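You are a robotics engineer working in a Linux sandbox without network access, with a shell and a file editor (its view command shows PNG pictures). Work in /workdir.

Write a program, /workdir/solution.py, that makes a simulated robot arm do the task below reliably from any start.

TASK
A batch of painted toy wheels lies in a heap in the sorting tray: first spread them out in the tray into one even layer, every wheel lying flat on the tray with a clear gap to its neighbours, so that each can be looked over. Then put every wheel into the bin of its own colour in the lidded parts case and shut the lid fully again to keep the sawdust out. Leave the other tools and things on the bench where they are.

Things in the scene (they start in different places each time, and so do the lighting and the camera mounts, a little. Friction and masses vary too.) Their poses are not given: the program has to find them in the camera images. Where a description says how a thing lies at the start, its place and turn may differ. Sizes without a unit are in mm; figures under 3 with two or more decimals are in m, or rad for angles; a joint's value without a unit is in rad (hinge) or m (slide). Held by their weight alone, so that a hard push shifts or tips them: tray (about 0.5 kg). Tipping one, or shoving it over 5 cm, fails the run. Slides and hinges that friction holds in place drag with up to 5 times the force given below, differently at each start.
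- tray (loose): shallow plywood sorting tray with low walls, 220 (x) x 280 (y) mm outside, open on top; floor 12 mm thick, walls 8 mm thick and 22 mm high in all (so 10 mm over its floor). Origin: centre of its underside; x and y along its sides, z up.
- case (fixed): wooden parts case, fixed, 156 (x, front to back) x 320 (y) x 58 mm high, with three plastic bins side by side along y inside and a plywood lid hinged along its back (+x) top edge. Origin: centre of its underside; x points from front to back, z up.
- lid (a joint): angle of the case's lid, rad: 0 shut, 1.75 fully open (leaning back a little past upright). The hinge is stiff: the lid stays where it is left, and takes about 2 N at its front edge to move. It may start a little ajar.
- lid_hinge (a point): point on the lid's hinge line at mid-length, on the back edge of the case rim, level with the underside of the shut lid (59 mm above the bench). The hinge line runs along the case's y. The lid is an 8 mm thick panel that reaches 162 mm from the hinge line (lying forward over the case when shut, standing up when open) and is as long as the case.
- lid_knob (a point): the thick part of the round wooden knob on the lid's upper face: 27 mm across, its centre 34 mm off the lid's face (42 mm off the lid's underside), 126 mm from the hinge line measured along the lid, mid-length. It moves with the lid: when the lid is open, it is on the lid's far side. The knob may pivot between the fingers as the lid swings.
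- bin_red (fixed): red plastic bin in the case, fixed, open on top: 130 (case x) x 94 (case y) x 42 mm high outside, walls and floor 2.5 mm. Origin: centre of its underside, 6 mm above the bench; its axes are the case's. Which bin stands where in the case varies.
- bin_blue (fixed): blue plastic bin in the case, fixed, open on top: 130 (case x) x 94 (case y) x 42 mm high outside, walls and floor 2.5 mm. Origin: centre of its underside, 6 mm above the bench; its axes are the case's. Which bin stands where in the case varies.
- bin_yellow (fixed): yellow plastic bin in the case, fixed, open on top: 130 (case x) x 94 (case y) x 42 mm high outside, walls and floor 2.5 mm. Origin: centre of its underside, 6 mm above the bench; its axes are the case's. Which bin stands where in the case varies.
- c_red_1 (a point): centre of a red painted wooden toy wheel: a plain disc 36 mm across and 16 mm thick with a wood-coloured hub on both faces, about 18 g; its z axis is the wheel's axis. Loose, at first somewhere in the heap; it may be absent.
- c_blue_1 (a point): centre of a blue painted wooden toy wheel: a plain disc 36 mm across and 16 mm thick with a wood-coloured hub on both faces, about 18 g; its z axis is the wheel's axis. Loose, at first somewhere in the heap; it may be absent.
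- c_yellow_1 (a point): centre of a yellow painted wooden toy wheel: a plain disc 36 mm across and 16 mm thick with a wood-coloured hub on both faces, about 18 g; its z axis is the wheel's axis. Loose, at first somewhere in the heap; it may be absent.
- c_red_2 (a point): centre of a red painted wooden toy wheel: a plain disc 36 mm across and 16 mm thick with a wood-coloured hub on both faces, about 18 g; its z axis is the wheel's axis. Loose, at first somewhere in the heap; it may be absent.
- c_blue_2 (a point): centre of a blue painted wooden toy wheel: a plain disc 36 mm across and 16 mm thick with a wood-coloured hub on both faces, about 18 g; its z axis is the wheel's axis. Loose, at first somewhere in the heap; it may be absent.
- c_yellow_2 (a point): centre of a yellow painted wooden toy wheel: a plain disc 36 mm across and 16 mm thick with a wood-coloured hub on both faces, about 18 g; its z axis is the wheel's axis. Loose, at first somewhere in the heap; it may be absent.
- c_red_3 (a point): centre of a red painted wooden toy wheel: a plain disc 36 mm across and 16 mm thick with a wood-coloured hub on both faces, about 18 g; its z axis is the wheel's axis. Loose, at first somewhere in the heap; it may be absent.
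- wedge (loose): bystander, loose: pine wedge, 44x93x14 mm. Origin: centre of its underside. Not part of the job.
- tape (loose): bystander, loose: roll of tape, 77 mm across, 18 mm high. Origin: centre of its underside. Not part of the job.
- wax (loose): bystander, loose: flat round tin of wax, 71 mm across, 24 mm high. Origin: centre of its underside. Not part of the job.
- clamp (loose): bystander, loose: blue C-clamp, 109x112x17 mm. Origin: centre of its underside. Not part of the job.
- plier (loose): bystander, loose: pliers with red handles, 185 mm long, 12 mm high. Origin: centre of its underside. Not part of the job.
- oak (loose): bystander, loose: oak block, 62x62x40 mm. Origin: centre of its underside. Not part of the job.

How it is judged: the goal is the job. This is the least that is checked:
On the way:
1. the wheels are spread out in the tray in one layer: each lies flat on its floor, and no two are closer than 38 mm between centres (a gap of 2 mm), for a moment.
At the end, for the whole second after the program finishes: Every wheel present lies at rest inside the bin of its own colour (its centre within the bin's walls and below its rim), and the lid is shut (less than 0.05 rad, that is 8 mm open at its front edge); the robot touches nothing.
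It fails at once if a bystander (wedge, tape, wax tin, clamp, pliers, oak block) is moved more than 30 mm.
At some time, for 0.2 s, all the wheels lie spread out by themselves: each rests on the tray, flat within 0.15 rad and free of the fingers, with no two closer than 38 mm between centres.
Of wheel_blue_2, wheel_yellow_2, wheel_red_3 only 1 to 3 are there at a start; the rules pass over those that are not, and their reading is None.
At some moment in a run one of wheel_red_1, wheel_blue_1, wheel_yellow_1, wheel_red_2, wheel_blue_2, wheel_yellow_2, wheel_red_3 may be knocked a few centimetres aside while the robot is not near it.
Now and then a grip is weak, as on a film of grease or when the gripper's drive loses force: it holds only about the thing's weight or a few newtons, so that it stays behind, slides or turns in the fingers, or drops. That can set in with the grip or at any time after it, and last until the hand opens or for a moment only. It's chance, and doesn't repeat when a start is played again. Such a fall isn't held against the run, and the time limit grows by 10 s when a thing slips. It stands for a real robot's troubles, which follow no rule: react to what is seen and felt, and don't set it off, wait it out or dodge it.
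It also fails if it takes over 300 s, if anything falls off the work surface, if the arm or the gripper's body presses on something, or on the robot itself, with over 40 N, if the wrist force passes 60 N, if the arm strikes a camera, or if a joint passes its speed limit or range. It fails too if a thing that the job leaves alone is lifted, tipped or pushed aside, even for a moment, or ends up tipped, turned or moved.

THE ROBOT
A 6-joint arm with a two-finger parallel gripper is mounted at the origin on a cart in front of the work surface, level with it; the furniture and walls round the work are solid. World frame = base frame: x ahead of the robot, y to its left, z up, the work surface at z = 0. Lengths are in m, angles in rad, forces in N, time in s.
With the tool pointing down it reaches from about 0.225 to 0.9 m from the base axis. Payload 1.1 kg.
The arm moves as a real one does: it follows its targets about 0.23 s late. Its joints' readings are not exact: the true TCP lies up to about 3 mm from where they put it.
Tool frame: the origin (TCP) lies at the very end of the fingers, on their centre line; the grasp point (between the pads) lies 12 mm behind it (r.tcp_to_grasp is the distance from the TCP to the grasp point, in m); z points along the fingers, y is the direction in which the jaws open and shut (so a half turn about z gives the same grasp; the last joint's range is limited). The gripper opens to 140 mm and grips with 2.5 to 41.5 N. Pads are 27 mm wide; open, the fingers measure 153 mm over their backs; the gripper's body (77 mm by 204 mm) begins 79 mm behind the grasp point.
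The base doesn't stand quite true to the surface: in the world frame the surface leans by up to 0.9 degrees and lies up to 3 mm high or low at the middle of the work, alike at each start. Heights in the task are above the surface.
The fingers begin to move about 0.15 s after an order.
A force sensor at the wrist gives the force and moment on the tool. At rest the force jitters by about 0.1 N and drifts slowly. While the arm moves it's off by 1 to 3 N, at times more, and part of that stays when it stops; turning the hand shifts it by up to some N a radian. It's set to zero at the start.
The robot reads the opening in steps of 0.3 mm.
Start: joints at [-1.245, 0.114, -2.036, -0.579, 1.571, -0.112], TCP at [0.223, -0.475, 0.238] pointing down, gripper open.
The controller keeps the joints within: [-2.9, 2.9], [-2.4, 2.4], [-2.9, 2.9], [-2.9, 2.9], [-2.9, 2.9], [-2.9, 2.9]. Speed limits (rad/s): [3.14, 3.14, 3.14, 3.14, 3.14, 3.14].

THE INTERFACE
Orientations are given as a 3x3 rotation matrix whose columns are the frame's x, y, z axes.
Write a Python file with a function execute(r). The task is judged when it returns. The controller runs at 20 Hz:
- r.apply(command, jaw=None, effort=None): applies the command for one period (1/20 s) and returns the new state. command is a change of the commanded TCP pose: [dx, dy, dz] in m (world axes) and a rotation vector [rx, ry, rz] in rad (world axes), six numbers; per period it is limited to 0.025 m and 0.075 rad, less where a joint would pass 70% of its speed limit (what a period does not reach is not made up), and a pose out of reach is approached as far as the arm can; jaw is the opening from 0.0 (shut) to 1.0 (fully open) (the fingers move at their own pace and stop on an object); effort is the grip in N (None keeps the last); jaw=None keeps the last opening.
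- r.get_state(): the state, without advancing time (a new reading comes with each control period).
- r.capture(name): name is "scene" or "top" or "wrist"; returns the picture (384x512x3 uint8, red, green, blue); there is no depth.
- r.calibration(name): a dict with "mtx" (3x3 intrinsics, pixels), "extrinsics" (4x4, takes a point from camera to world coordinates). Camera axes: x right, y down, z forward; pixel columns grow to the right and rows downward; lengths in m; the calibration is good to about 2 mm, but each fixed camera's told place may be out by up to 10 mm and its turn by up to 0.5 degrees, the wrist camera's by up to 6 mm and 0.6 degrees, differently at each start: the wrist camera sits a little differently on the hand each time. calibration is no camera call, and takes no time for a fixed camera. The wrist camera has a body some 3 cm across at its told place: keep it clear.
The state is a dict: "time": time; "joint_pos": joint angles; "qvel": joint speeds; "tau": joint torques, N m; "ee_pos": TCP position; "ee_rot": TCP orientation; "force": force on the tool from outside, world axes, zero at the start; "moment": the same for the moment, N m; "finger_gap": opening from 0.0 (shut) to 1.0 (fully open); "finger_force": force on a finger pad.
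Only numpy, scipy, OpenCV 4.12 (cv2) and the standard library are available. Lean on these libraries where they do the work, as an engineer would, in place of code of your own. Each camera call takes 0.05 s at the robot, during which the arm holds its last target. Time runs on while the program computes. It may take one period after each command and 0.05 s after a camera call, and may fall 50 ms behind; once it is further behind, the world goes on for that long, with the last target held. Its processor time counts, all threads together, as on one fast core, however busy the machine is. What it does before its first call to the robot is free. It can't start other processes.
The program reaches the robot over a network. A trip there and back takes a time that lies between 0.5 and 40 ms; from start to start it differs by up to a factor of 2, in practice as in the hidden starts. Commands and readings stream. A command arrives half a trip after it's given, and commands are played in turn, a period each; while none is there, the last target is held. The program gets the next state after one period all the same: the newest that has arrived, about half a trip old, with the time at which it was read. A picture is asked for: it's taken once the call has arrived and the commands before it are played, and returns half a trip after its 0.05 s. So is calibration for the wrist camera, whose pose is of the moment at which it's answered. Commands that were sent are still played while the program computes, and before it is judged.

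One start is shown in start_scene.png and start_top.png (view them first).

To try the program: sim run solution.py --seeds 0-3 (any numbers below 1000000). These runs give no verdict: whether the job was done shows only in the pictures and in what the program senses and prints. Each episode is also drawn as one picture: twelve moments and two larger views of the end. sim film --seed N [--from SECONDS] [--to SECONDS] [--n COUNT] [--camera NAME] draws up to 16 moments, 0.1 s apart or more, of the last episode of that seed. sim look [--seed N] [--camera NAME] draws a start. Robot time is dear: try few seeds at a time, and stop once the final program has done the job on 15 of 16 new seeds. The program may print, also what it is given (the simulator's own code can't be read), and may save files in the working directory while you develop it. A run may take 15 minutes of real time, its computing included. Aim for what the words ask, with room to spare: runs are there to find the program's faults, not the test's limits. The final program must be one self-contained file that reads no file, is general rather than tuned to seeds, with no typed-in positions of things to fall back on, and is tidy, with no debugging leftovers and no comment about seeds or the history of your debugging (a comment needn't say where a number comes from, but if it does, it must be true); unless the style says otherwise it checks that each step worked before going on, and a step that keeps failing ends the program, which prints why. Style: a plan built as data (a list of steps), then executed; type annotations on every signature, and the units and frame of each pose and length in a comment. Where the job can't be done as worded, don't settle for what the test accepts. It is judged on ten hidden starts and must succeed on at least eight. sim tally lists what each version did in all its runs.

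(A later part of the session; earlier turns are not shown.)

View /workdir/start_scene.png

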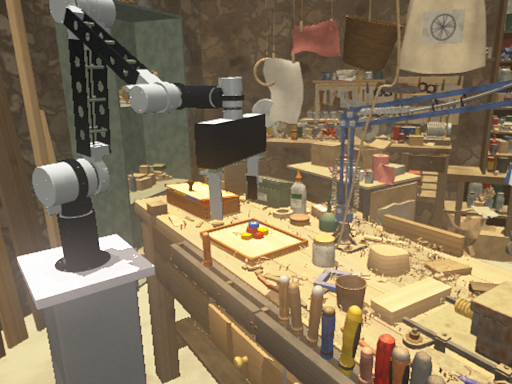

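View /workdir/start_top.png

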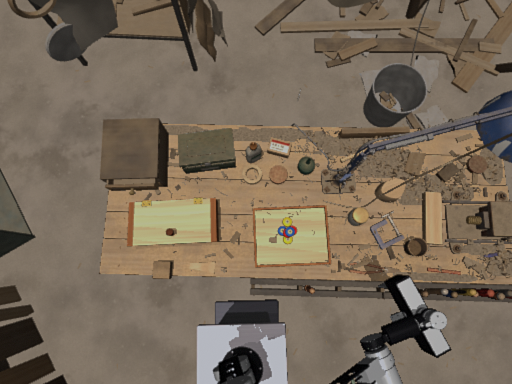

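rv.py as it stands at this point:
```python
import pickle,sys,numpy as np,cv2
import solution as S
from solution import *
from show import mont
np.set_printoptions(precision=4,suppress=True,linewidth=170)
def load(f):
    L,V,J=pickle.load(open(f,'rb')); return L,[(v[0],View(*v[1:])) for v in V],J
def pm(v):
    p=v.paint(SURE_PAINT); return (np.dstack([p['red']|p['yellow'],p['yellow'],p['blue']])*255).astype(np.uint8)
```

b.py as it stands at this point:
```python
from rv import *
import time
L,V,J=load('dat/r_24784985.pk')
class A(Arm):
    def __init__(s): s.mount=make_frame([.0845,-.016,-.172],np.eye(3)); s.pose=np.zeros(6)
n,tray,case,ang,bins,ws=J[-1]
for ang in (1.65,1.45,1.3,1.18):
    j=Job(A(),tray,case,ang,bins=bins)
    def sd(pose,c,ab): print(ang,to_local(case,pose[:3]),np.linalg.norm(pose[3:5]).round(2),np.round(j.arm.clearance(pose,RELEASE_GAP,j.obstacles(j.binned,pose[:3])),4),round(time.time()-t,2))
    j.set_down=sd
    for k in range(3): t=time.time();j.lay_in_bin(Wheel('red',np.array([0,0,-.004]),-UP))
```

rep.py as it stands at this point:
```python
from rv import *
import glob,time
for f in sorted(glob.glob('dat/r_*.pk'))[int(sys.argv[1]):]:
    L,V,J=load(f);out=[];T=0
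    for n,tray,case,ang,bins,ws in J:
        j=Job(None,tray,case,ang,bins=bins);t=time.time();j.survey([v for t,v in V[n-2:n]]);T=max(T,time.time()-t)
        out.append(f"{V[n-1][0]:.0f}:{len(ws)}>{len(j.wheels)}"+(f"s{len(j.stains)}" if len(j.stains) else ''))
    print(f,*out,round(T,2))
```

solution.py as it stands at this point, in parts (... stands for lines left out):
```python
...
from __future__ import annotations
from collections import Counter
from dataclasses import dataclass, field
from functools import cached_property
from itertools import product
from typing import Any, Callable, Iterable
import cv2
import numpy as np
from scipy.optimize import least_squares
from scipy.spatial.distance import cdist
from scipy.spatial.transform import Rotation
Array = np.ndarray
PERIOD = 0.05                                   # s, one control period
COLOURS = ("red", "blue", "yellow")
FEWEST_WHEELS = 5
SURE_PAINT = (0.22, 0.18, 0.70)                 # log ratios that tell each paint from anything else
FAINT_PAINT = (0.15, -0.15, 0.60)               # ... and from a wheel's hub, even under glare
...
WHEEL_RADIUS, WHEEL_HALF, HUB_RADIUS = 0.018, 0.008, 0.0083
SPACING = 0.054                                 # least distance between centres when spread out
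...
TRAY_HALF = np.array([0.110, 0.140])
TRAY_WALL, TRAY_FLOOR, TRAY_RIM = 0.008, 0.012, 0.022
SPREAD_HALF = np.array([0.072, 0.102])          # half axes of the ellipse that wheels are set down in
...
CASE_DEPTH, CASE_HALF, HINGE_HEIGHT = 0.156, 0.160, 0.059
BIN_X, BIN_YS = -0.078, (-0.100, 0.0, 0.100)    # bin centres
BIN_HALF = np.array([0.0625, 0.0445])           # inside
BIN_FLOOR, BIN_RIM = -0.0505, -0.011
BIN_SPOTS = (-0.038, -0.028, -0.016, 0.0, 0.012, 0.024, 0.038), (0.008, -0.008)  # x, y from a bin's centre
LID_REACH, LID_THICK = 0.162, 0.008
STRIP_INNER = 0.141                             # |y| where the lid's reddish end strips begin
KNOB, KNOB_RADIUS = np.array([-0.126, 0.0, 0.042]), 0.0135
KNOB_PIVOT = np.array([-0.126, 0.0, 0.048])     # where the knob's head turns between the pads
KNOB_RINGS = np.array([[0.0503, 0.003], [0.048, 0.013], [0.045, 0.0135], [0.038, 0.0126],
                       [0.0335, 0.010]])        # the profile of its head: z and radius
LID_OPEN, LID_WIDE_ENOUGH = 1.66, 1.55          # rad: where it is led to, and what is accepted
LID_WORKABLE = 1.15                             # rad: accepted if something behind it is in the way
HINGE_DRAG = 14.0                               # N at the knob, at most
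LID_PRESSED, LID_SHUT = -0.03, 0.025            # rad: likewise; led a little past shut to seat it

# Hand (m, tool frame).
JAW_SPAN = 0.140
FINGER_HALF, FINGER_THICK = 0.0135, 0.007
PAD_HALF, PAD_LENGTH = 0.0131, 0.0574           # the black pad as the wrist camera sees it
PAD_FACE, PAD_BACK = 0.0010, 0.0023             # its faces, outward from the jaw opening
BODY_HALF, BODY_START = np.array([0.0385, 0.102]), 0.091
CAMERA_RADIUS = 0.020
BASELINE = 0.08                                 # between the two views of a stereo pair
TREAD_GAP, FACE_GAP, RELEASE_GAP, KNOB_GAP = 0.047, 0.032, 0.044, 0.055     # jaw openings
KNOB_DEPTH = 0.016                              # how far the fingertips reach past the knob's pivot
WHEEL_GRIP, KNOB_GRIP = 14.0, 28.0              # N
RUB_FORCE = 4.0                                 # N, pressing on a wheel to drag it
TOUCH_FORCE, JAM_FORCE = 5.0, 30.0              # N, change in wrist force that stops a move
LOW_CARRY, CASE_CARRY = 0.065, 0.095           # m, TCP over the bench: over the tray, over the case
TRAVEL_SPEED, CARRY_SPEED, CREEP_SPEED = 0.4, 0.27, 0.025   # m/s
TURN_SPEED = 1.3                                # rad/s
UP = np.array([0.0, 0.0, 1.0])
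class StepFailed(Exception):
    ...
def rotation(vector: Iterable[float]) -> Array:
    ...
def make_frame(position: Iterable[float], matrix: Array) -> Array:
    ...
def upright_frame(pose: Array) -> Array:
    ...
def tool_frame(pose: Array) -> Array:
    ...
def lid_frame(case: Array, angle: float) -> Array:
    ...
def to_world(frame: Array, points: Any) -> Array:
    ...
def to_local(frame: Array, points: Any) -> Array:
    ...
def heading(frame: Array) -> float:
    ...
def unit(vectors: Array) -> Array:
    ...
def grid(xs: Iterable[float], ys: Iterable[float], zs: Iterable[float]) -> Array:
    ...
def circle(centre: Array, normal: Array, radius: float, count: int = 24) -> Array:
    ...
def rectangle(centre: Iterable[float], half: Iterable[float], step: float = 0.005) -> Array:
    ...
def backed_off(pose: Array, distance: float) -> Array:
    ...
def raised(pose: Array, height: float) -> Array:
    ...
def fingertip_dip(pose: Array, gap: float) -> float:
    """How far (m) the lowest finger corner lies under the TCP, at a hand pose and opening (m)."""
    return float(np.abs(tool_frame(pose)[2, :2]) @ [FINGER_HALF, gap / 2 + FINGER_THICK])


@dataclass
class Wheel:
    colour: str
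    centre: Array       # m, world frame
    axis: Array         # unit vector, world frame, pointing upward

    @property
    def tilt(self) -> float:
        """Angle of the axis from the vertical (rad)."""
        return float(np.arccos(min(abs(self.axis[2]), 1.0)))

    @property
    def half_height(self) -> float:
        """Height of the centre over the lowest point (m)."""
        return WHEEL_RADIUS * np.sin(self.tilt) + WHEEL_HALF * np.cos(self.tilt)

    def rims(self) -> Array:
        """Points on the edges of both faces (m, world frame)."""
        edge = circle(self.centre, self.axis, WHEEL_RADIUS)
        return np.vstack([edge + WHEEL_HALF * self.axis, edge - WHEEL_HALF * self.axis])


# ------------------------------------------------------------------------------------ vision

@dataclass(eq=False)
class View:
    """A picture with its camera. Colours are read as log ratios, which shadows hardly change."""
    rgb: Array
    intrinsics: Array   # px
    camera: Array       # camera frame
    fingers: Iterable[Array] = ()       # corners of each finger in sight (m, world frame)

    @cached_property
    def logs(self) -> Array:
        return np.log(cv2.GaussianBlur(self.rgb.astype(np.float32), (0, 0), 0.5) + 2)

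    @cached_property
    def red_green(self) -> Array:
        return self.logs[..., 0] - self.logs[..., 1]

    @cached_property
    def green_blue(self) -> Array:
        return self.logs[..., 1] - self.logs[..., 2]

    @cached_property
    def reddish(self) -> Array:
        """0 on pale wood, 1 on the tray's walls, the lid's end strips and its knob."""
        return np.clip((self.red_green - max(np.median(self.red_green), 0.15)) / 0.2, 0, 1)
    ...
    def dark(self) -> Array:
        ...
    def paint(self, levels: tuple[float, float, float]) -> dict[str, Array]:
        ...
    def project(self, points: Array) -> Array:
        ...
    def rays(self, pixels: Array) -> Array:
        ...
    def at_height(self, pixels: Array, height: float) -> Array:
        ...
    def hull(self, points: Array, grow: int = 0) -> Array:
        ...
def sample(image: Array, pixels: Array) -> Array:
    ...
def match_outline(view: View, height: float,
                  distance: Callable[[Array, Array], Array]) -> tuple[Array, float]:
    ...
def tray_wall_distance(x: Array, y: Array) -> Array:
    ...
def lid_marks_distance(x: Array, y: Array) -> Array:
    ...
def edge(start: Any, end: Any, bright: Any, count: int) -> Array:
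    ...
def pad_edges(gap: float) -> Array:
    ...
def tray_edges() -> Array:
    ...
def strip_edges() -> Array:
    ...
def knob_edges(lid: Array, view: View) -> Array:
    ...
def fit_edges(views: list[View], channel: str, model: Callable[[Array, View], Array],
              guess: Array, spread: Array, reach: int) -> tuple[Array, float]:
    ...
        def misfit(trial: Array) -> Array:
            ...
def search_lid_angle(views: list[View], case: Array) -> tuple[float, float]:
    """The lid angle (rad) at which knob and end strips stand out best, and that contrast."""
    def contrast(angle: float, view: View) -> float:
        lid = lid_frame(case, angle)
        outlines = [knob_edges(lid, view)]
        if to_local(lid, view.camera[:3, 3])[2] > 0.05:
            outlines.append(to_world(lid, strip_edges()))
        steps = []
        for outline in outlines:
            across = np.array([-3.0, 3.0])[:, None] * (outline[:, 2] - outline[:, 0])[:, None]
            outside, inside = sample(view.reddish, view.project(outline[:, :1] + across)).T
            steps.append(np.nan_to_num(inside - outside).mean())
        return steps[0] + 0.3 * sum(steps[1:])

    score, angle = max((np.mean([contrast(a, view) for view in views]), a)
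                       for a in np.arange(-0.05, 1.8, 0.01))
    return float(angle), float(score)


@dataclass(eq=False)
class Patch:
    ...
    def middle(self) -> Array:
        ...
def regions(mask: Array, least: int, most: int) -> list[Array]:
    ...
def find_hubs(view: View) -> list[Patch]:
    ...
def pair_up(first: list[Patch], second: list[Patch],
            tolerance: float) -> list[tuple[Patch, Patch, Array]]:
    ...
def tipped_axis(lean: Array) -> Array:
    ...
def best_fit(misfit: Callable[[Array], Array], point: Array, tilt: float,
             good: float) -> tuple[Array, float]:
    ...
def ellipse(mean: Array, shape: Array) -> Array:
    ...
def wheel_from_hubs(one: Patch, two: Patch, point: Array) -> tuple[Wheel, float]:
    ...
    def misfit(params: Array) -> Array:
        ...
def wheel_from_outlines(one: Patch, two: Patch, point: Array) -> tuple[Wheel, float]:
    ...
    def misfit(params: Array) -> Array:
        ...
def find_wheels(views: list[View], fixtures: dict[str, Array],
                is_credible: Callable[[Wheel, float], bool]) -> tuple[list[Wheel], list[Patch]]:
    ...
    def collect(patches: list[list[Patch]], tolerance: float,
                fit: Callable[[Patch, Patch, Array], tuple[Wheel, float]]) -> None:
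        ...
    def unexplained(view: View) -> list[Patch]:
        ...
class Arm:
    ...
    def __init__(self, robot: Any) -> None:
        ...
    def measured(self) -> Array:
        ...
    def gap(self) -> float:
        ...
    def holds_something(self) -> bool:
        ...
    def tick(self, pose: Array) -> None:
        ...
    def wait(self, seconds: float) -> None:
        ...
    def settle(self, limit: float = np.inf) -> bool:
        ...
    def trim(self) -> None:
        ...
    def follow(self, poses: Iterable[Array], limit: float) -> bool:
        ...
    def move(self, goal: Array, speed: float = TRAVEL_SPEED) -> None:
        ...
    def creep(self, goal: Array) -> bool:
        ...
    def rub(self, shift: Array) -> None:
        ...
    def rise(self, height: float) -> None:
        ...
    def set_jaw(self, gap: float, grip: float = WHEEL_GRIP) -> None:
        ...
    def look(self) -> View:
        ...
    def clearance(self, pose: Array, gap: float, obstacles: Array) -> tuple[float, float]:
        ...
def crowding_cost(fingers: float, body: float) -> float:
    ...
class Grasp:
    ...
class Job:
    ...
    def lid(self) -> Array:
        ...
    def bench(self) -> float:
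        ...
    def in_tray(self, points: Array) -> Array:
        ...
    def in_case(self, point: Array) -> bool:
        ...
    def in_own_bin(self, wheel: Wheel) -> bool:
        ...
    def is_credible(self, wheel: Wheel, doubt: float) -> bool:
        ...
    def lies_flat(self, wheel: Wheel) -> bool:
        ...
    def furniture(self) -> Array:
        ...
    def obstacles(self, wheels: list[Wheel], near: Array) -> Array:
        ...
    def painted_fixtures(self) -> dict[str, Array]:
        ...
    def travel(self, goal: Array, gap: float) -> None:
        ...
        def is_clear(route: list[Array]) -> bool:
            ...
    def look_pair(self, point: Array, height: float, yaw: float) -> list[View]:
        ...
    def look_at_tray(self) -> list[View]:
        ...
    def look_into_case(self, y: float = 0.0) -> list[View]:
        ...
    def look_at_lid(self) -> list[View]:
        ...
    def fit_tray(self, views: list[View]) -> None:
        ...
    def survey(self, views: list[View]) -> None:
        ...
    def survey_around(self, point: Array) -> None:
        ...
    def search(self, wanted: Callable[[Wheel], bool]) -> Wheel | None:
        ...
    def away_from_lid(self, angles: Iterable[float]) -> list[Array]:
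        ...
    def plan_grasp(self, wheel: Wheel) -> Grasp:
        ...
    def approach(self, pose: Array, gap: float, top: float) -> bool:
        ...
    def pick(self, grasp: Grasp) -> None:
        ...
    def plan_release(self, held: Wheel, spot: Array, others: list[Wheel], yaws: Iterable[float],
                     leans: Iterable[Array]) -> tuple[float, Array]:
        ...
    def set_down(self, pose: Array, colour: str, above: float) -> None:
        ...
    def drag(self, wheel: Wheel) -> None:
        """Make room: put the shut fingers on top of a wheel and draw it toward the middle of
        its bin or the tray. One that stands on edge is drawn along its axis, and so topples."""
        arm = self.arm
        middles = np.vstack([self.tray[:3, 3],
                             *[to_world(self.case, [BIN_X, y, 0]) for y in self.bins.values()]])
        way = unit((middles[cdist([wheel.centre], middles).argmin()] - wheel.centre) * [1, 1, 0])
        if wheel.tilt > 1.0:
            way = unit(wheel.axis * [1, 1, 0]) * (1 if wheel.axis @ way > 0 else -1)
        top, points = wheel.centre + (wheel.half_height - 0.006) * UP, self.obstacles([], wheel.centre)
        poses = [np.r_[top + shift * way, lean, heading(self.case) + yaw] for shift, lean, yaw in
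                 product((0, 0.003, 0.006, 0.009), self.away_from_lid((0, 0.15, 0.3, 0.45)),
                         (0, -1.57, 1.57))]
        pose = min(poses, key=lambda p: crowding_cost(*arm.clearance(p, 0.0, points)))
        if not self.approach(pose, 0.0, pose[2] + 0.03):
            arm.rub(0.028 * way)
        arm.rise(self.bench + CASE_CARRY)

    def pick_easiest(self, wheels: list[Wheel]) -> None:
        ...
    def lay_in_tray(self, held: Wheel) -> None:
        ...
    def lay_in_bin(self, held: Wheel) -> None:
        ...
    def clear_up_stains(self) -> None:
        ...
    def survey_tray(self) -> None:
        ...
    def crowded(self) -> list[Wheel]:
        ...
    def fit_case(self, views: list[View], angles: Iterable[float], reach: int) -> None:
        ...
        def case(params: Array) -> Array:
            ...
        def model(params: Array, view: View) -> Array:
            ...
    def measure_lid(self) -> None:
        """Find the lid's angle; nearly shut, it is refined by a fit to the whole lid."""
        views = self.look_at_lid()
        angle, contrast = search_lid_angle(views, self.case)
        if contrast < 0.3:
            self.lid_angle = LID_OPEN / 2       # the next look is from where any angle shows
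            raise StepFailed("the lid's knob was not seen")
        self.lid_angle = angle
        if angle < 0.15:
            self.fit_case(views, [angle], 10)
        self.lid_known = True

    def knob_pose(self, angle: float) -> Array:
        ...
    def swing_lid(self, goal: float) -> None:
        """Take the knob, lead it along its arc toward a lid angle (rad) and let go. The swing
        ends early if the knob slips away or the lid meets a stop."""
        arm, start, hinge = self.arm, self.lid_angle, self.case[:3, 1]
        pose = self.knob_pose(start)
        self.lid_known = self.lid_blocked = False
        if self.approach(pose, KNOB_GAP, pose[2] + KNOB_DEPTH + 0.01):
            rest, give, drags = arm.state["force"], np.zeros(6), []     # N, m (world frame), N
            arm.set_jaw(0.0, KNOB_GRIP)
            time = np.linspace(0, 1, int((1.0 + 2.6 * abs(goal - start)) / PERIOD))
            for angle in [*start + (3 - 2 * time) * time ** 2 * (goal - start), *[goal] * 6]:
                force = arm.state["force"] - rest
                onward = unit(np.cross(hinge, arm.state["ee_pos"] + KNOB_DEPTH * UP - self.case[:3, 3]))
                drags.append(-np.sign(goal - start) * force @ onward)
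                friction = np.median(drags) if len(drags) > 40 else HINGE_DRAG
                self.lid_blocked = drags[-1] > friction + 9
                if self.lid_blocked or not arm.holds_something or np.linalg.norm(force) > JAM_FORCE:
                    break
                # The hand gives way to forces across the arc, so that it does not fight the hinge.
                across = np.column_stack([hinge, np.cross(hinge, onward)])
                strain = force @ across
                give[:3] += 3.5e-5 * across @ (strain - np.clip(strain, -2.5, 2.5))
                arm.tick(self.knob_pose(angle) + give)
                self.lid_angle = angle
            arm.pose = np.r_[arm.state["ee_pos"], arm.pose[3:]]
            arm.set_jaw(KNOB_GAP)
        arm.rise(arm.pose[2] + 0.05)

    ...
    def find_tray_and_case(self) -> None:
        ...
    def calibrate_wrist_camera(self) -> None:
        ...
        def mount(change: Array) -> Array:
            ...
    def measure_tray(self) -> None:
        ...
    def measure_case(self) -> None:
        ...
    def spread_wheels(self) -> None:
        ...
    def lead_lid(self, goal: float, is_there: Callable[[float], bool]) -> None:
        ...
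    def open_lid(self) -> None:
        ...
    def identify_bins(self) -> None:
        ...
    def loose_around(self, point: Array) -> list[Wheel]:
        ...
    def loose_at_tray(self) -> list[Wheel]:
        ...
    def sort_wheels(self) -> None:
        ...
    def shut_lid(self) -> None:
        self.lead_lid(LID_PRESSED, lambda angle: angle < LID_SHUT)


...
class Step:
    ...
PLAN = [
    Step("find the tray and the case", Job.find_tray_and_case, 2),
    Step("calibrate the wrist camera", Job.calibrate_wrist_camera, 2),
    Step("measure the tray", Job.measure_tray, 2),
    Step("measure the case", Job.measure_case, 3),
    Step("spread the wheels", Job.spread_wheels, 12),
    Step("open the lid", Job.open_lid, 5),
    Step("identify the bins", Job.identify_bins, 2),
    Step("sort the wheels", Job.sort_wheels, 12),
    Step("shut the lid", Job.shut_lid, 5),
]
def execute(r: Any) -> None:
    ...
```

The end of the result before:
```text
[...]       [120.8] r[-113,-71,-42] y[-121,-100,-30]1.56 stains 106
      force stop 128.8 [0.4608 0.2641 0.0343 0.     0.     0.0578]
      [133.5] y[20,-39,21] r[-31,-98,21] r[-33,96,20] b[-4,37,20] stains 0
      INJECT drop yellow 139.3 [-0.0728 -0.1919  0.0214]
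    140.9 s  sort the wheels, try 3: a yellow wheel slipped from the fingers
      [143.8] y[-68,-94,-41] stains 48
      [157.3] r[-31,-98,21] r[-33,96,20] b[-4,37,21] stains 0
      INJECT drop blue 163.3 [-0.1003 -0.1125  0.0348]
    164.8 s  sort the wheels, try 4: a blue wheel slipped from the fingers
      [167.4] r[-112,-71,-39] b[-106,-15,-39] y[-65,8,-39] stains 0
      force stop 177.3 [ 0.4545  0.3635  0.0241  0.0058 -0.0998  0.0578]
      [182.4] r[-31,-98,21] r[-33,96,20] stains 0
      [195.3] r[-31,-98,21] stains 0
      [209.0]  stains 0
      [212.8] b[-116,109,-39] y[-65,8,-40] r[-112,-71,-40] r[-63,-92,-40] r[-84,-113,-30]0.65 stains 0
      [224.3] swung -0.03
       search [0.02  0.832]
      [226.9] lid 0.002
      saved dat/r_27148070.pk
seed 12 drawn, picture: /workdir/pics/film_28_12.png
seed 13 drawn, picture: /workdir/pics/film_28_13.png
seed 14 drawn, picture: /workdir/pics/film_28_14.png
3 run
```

```bash
cd /workdir; cat > a.py <<'E'
from rv import *
o=[]
for f,a in(('27161925',216.9),('27226756',249.9),('27148070',212.8)):
    L,V,J=load(f'dat/r_{f}.pk');o+=[v.rgb for t,v in V if a-.3<t<a+.3]
    k=np.nonzero((L[:,14]>25))[0][-1]
    print(L[k-16:k+1:2,12].round(1))
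vs=[v for t,v in V if 79<t<82];o+=[v.rgb for v in vs]+[np.repeat((vs[0].reddish*255).astype(np.uint8)[...,None],3,2)]
mont(o,3,1.3)
E
python3 a.py
```

View /workdir/m.png

```text
[7.5 7.  6.8 7.1 7.3 7.1 6.5 6.5 6.5]
[4.2 4.2 4.3 4.5 4.2 4.5 4.2 8.1 8. ]
[ 2.9  2.9  3.3  3.8  3.8  3.7 12.2 14.6 15. ]
```

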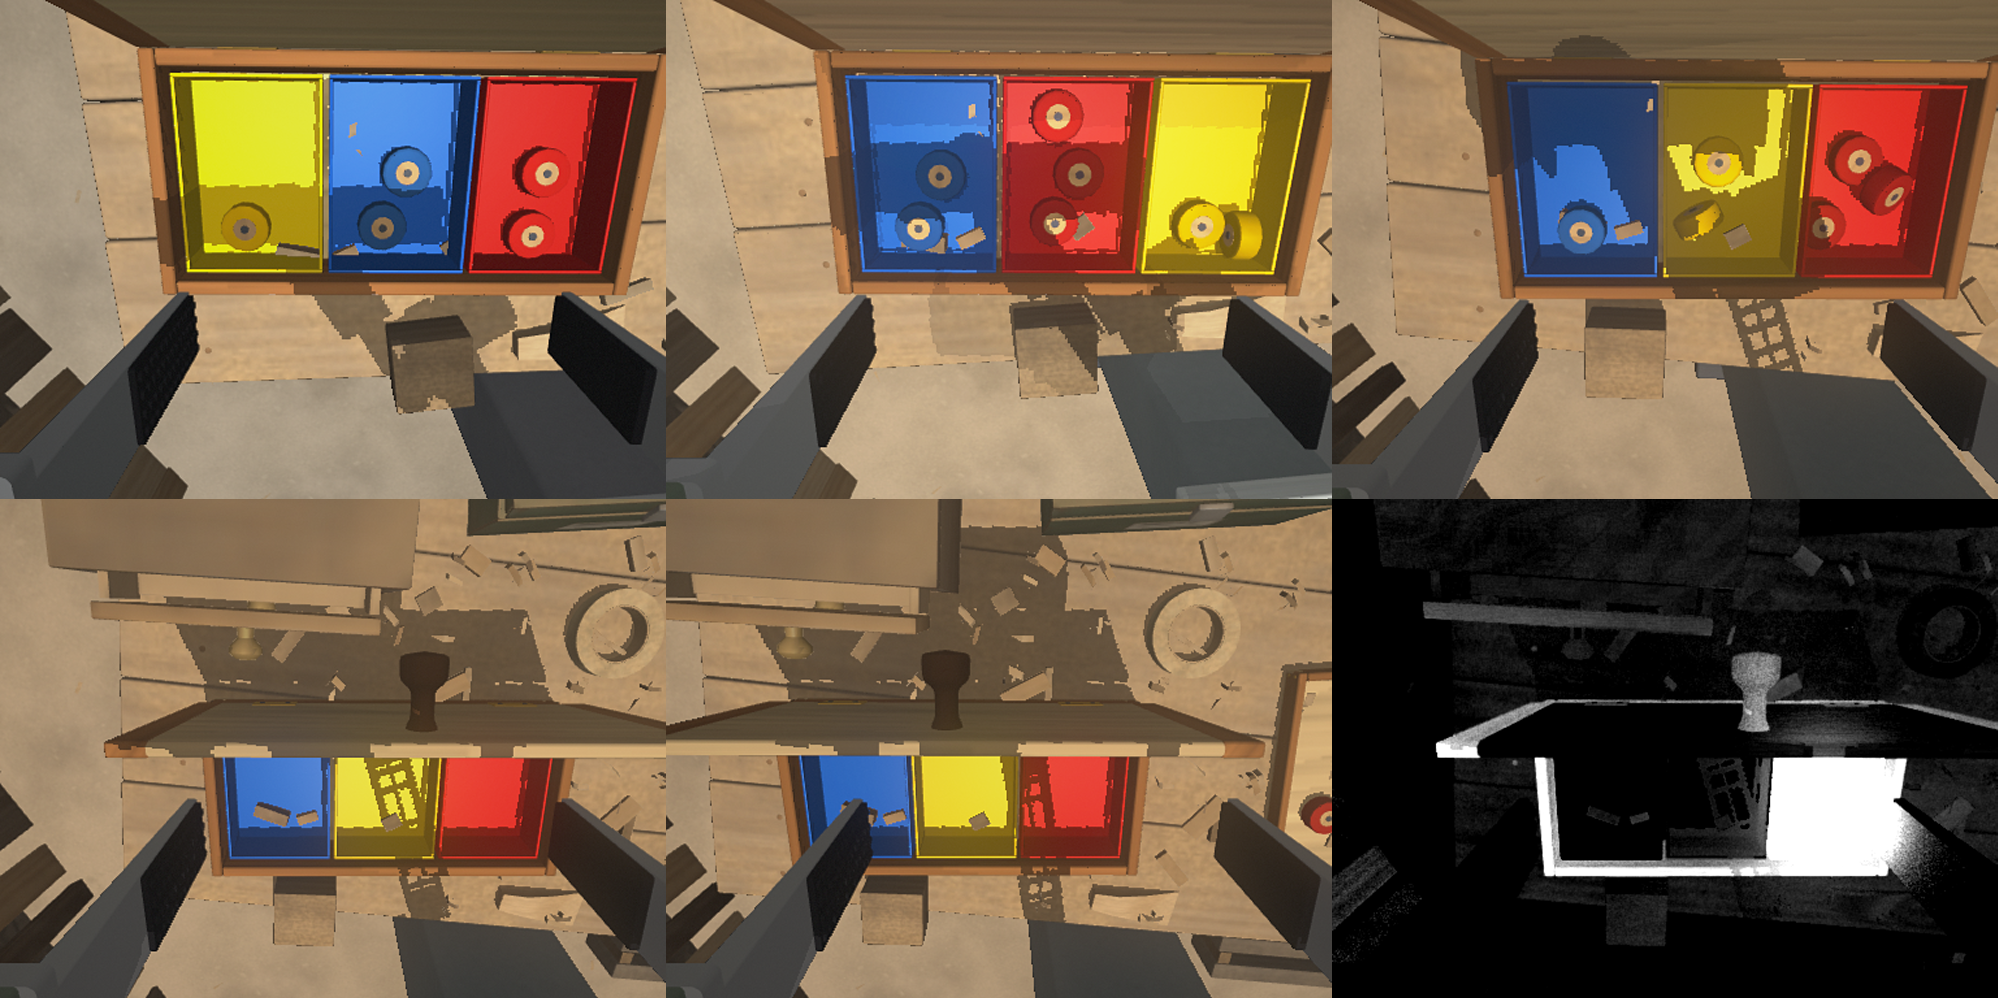

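```bash
cd /workdir; cat > a.py <<'E'
exec(open('ed.py').read())
between("    def contrast(angle","    score, angle = max",'''    def step(view: View, image: Array, edges: Array) -> float:
        """Mean rise of an image across model edges (world frame), each counted up to 1."""
        across = np.array([-3.0, 3.0])[:, None] * (edges[:, 2] - edges[:, 0])[:, None]
        outside, inside = sample(image, view.project(edges[:, :1] + across)).T
        return float(np.nan_to_num(inside - outside).clip(-1, 1).mean())

    def contrast(angle: float, view: View) -> float:
        lid = lid_frame(case, angle)
        knob = knob_edges(lid, view)
        total = 0.7 * step(view, view.reddish, knob) + 0.3 * step(view, view.shade, knob)
        if to_local(lid, view.camera[:3, 3])[2] > 0.05:
            total += 0.3 * step(view, view.reddish, to_world(lid, strips))
        return total

    strips = strip_edges()
''')
rep('''    @cached_property
    def dark(''','''    @cached_property
    def shade(self) -> Array:
        """Rises by about 1 from the bench or the lid to the dark knob, even under glare."""
        return -2.5 * self.logs[..., 1]

    @cached_property
    def dark(''')
rep("LID_PRESSED, LID_SHUT = -0.03, 0.025            # rad: likewise; led a little past shut to seat it","LID_SHUT = 0.025                                # rad: accepted as shut\nLID_SEATING = 0.08                              # rad: how far past shut the hand feels for the rim")
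rep('''            time = np.linspace(0, 1, int((1.0 + 2.6 * abs(goal - start)) / PERIOD))
            for angle in [*start + (3 - 2 * time) * time ** 2 * (goal - start), *[goal] * 6]:
''','''            time = np.linspace(0, 1, int((1.0 + 2.6 * abs(goal - start)) / PERIOD))
            ending = np.linspace(0, -LID_SEATING, 36) if goal == 0 else [goal] * 6
            for angle in [*start + (3 - 2 * time) * time ** 2 * (goal - start), *ending]:
''')
rep("                self.lid_angle = angle\n            arm.pose","                self.lid_angle = max(angle, 0.0)\n            arm.pose")
rep("self.lead_lid(LID_PRESSED,","self.lead_lid(0.0,")
rep("ends early if the knob slips away or the lid meets a stop.","ends early if the knob slips away or the lid meets a stop; a shutting one goes on slowly\n        until the lid is felt to rest on the rim.")
rep("(wheel.half_height - 0.006) * UP","(wheel.half_height - 0.012) * UP")
rep("self.approach(pose, 0.0, pose[2] + 0.03)","self.approach(pose, 0.0, pose[2] + 0.035)")
save()
E
python3 a.py; cat > b.py <<'E'
from rv import *
import glob,inspect,time
src=inspect.getsource(S.search_lid_angle).split("    score, angle = max")[0]+"    A=np.arange(-.05,1.8,.01);return A,np.array([np.mean([contrast(a,v) for v in views]) for a in A])"
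exec(src,S.__dict__)
for f in sorted(glob.glob('dat/r_*.pk')):
    L,V,J=load(f);case=J[0][2];out=[]
    for (t,a),(t2,b) in zip(V,V[1:]):
        p=[to_local(case,v.camera[:3,3]) for v in(a,b)]
        if t2-t<1.7 and all(q[2]>.33 and abs(q[1])<.07 and q[0]>-.04 for q in p):
            A,s=S.search_lid_angle([a,b],case);k=s.argmax();out.append(f"{A[k]:.2f}:{s[k]:.2f}/{s[abs(A-A[k])>.2].max():.2f}")
    print(f[6:],*out)
E
python3 b.py
cat > injC.py <<'E'

_ti=Arm.tick;_J2=[];_todo=[('up',.75),('up',1.3),('down',1.1),('down',.3)];_w=[0]
_sw=Job.swing_lid
def _s(j,goal):
    _J2[:]=[j,goal];_w[0]=0;_sw(j,goal);_J2.clear()
Job.swing_lid=_s
def _tick(self,pose):
    if _J2 and _todo and self.jaw==0 and not _w[0]:
        j,g=_J2;d,a=_todo[0]
        if (d=='up' and g>1 and j.lid_angle>a) or (d=='down' and g<1 and j.lid_angle<a): _w[0]=1;_todo.pop(0);print('  INJECT weak knob',round(j.lid_angle,2))
    if _J2 and _w[0] and self.jaw==0: self.grip=2.5
    _ti(self,pose)
Arm.tick=_tick
PLAN[:]=PLAN[:4]+[PLAN[5],PLAN[6],PLAN[8]]
E
cat solution.py dbg.py injC.py > devC.py; sim run devC.py --seeds 12,15 | grep -v -e "fit "
```

```text
24480366.pk 0.23:1.20/0.79 1.68:0.96/0.26 0.61:1.16/0.20 -0.03:1.24/0.78
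24730329.pk 0.16:1.11/0.63 1.45:1.01/0.28 1.46:0.98/0.28 1.46:0.99/0.27 1.46:0.99/0.27 1.46:0.99/0.28
24772546.pk 0.02:1.28/0.48 1.63:1.04/0.24 -0.01:1.27/0.75
24784985.pk 0.19:0.90/0.55 1.64:0.84/0.16 0.02:1.02/0.48
25172394.pk 0.19:1.28/0.71 1.65:1.01/0.49 -0.01:1.27/0.71
25184938.pk 0.24:1.20/0.68 1.64:0.95/0.19 0.01:1.21/0.66
25187583.pk 0.15:1.10/0.24 1.46:0.99/0.27 0.00:1.09/0.60
25207828.pk 0.14:0.93/0.16 1.66:0.72/0.19 0.00:0.94/0.53
25420685.pk 0.23:1.17/0.49 1.67:0.93/0.52 -0.02:1.18/0.66
25430257.pk 0.02:1.15/0.53 1.67:0.87/0.34 -0.01:1.14/0.58
25469015.pk 0.11:1.13/0.33 1.66:0.78/0.31 -0.01:1.08/0.50
25632959.pk 0.13:1.18/0.26 1.64:0.90/0.23
25812137.pk 0.23:1.26/0.60 1.67:0.82/0.51
25926908.pk 0.23:1.17/0.49
26406286.pk 0.05:1.28/0.41 1.64:0.85/0.29
26425098.pk 0.12:1.18/0.30 1.64:0.88/0.23
26472440.pk 0.20:1.26/0.53 1.67:0.78/0.51 -0.02:1.26/0.74
26716049.pk 0.04:1.28/0.41 1.64:0.89/0.27
26775031.pk 0.12:1.18/0.30 1.64:0.89/0.23 -0.01:1.15/0.62
26814773.pk 0.10:1.11/0.33 1.65:0.97/0.47 0.01:1.13/0.51
27148070.pk 0.03:0.91/0.37 1.66:0.63/0.14 0.01:0.96/0.47
27161925.pk 0.07:1.28/0.34 1.64:0.90/0.27 0.00:1.27/0.65
27226756.pk 0.11:1.10/0.28 1.65:0.97/0.47 0.02:1.14/0.47
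seed 12: ran (78.97 s, 1.15 s of it while the program computed)
  peaks (forces smoothed over 0.04 s; joint_speed as a share of its limit): {'wrist_N': 19.36, 'joint_speed': 0.27}
  printed:
      0.0 s  find the tray and the case: done
      3.4 s  calibrate the wrist camera: done
      5.1 s  measure the tray: done
      9.0 s  measure the case: done
      INJECT weak knob 0.76
      [16.7] swung 0.929
       search [0.59  1.227]
      [19.1] lid 0.59
     19.1 s  open the lid, try 1: the lid stands at 0.59 rad
      INJECT weak knob 1.32
      [26.6] swung 1.45
       search [1.23  1.134]
      [29.0] lid 1.23
     29.0 s  open the lid, try 2: the lid stands at 1.23 rad
      [36.1] swung 1.66
       search [1.65  0.765]
      [38.9] lid 1.65
     38.9 s  open the lid: done
     41.7 s  identify the bins: done
      INJECT weak knob 1.08
      [54.6] swung 0.0
       search [0.11  1.266]
      [57.2] lid 0.09
     57.2 s  shut the lid, try 1: the lid stands at 0.09 rad
      INJECT weak knob 0.09
      [65.0] swung 0.0
       search [0.07  1.267]
      [67.7] lid 0.077
     67.7 s  shut the lid, try 2: the lid stands at 0.08 rad
      [74.8] swung 0.0
       search [-0.01   1.272]
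      [77.4] lid 0.0
     77.4 s  shut the lid: done
      saved dat/r_27363190.pk
seed 15: ran (50.53 s, 0.74 s of it while the program computed)
  peaks (forces smoothed over 0.04 s; joint_speed as a share of its limit): {'wrist_N': 11.88, 'joint_speed': 0.28}
  printed:
      0.0 s  find the tray and the case: done
      3.7 s  calibrate the wrist camera: done
      5.4 s  measure the tray: done
      9.0 s  measure the case: done
      INJECT weak knob 0.76
      [16.8] swung 0.951
       search [0.64 0.97]
      [19.2] lid 0.64
     19.2 s  open the lid, try 1: the lid stands at 0.64 rad
      INJECT weak knob 1.32
      [27.8] swung 1.66
       search [1.63  0.803]
      [30.6] lid 1.63
     30.6 s  open the lid: done
     33.5 s  identify the bins: done
      INJECT weak knob 1.08
      [46.4] swung 0.0
       search [0.    1.082]
      [49.0] lid 0.005
     49.0 s  shut the lid: done
      saved dat/r_27333410.pk
seed 12 drawn, picture: /workdir/pics/film_30_12.png
seed 15 drawn, picture: /workdir/pics/film_30_15.png
2 run
```

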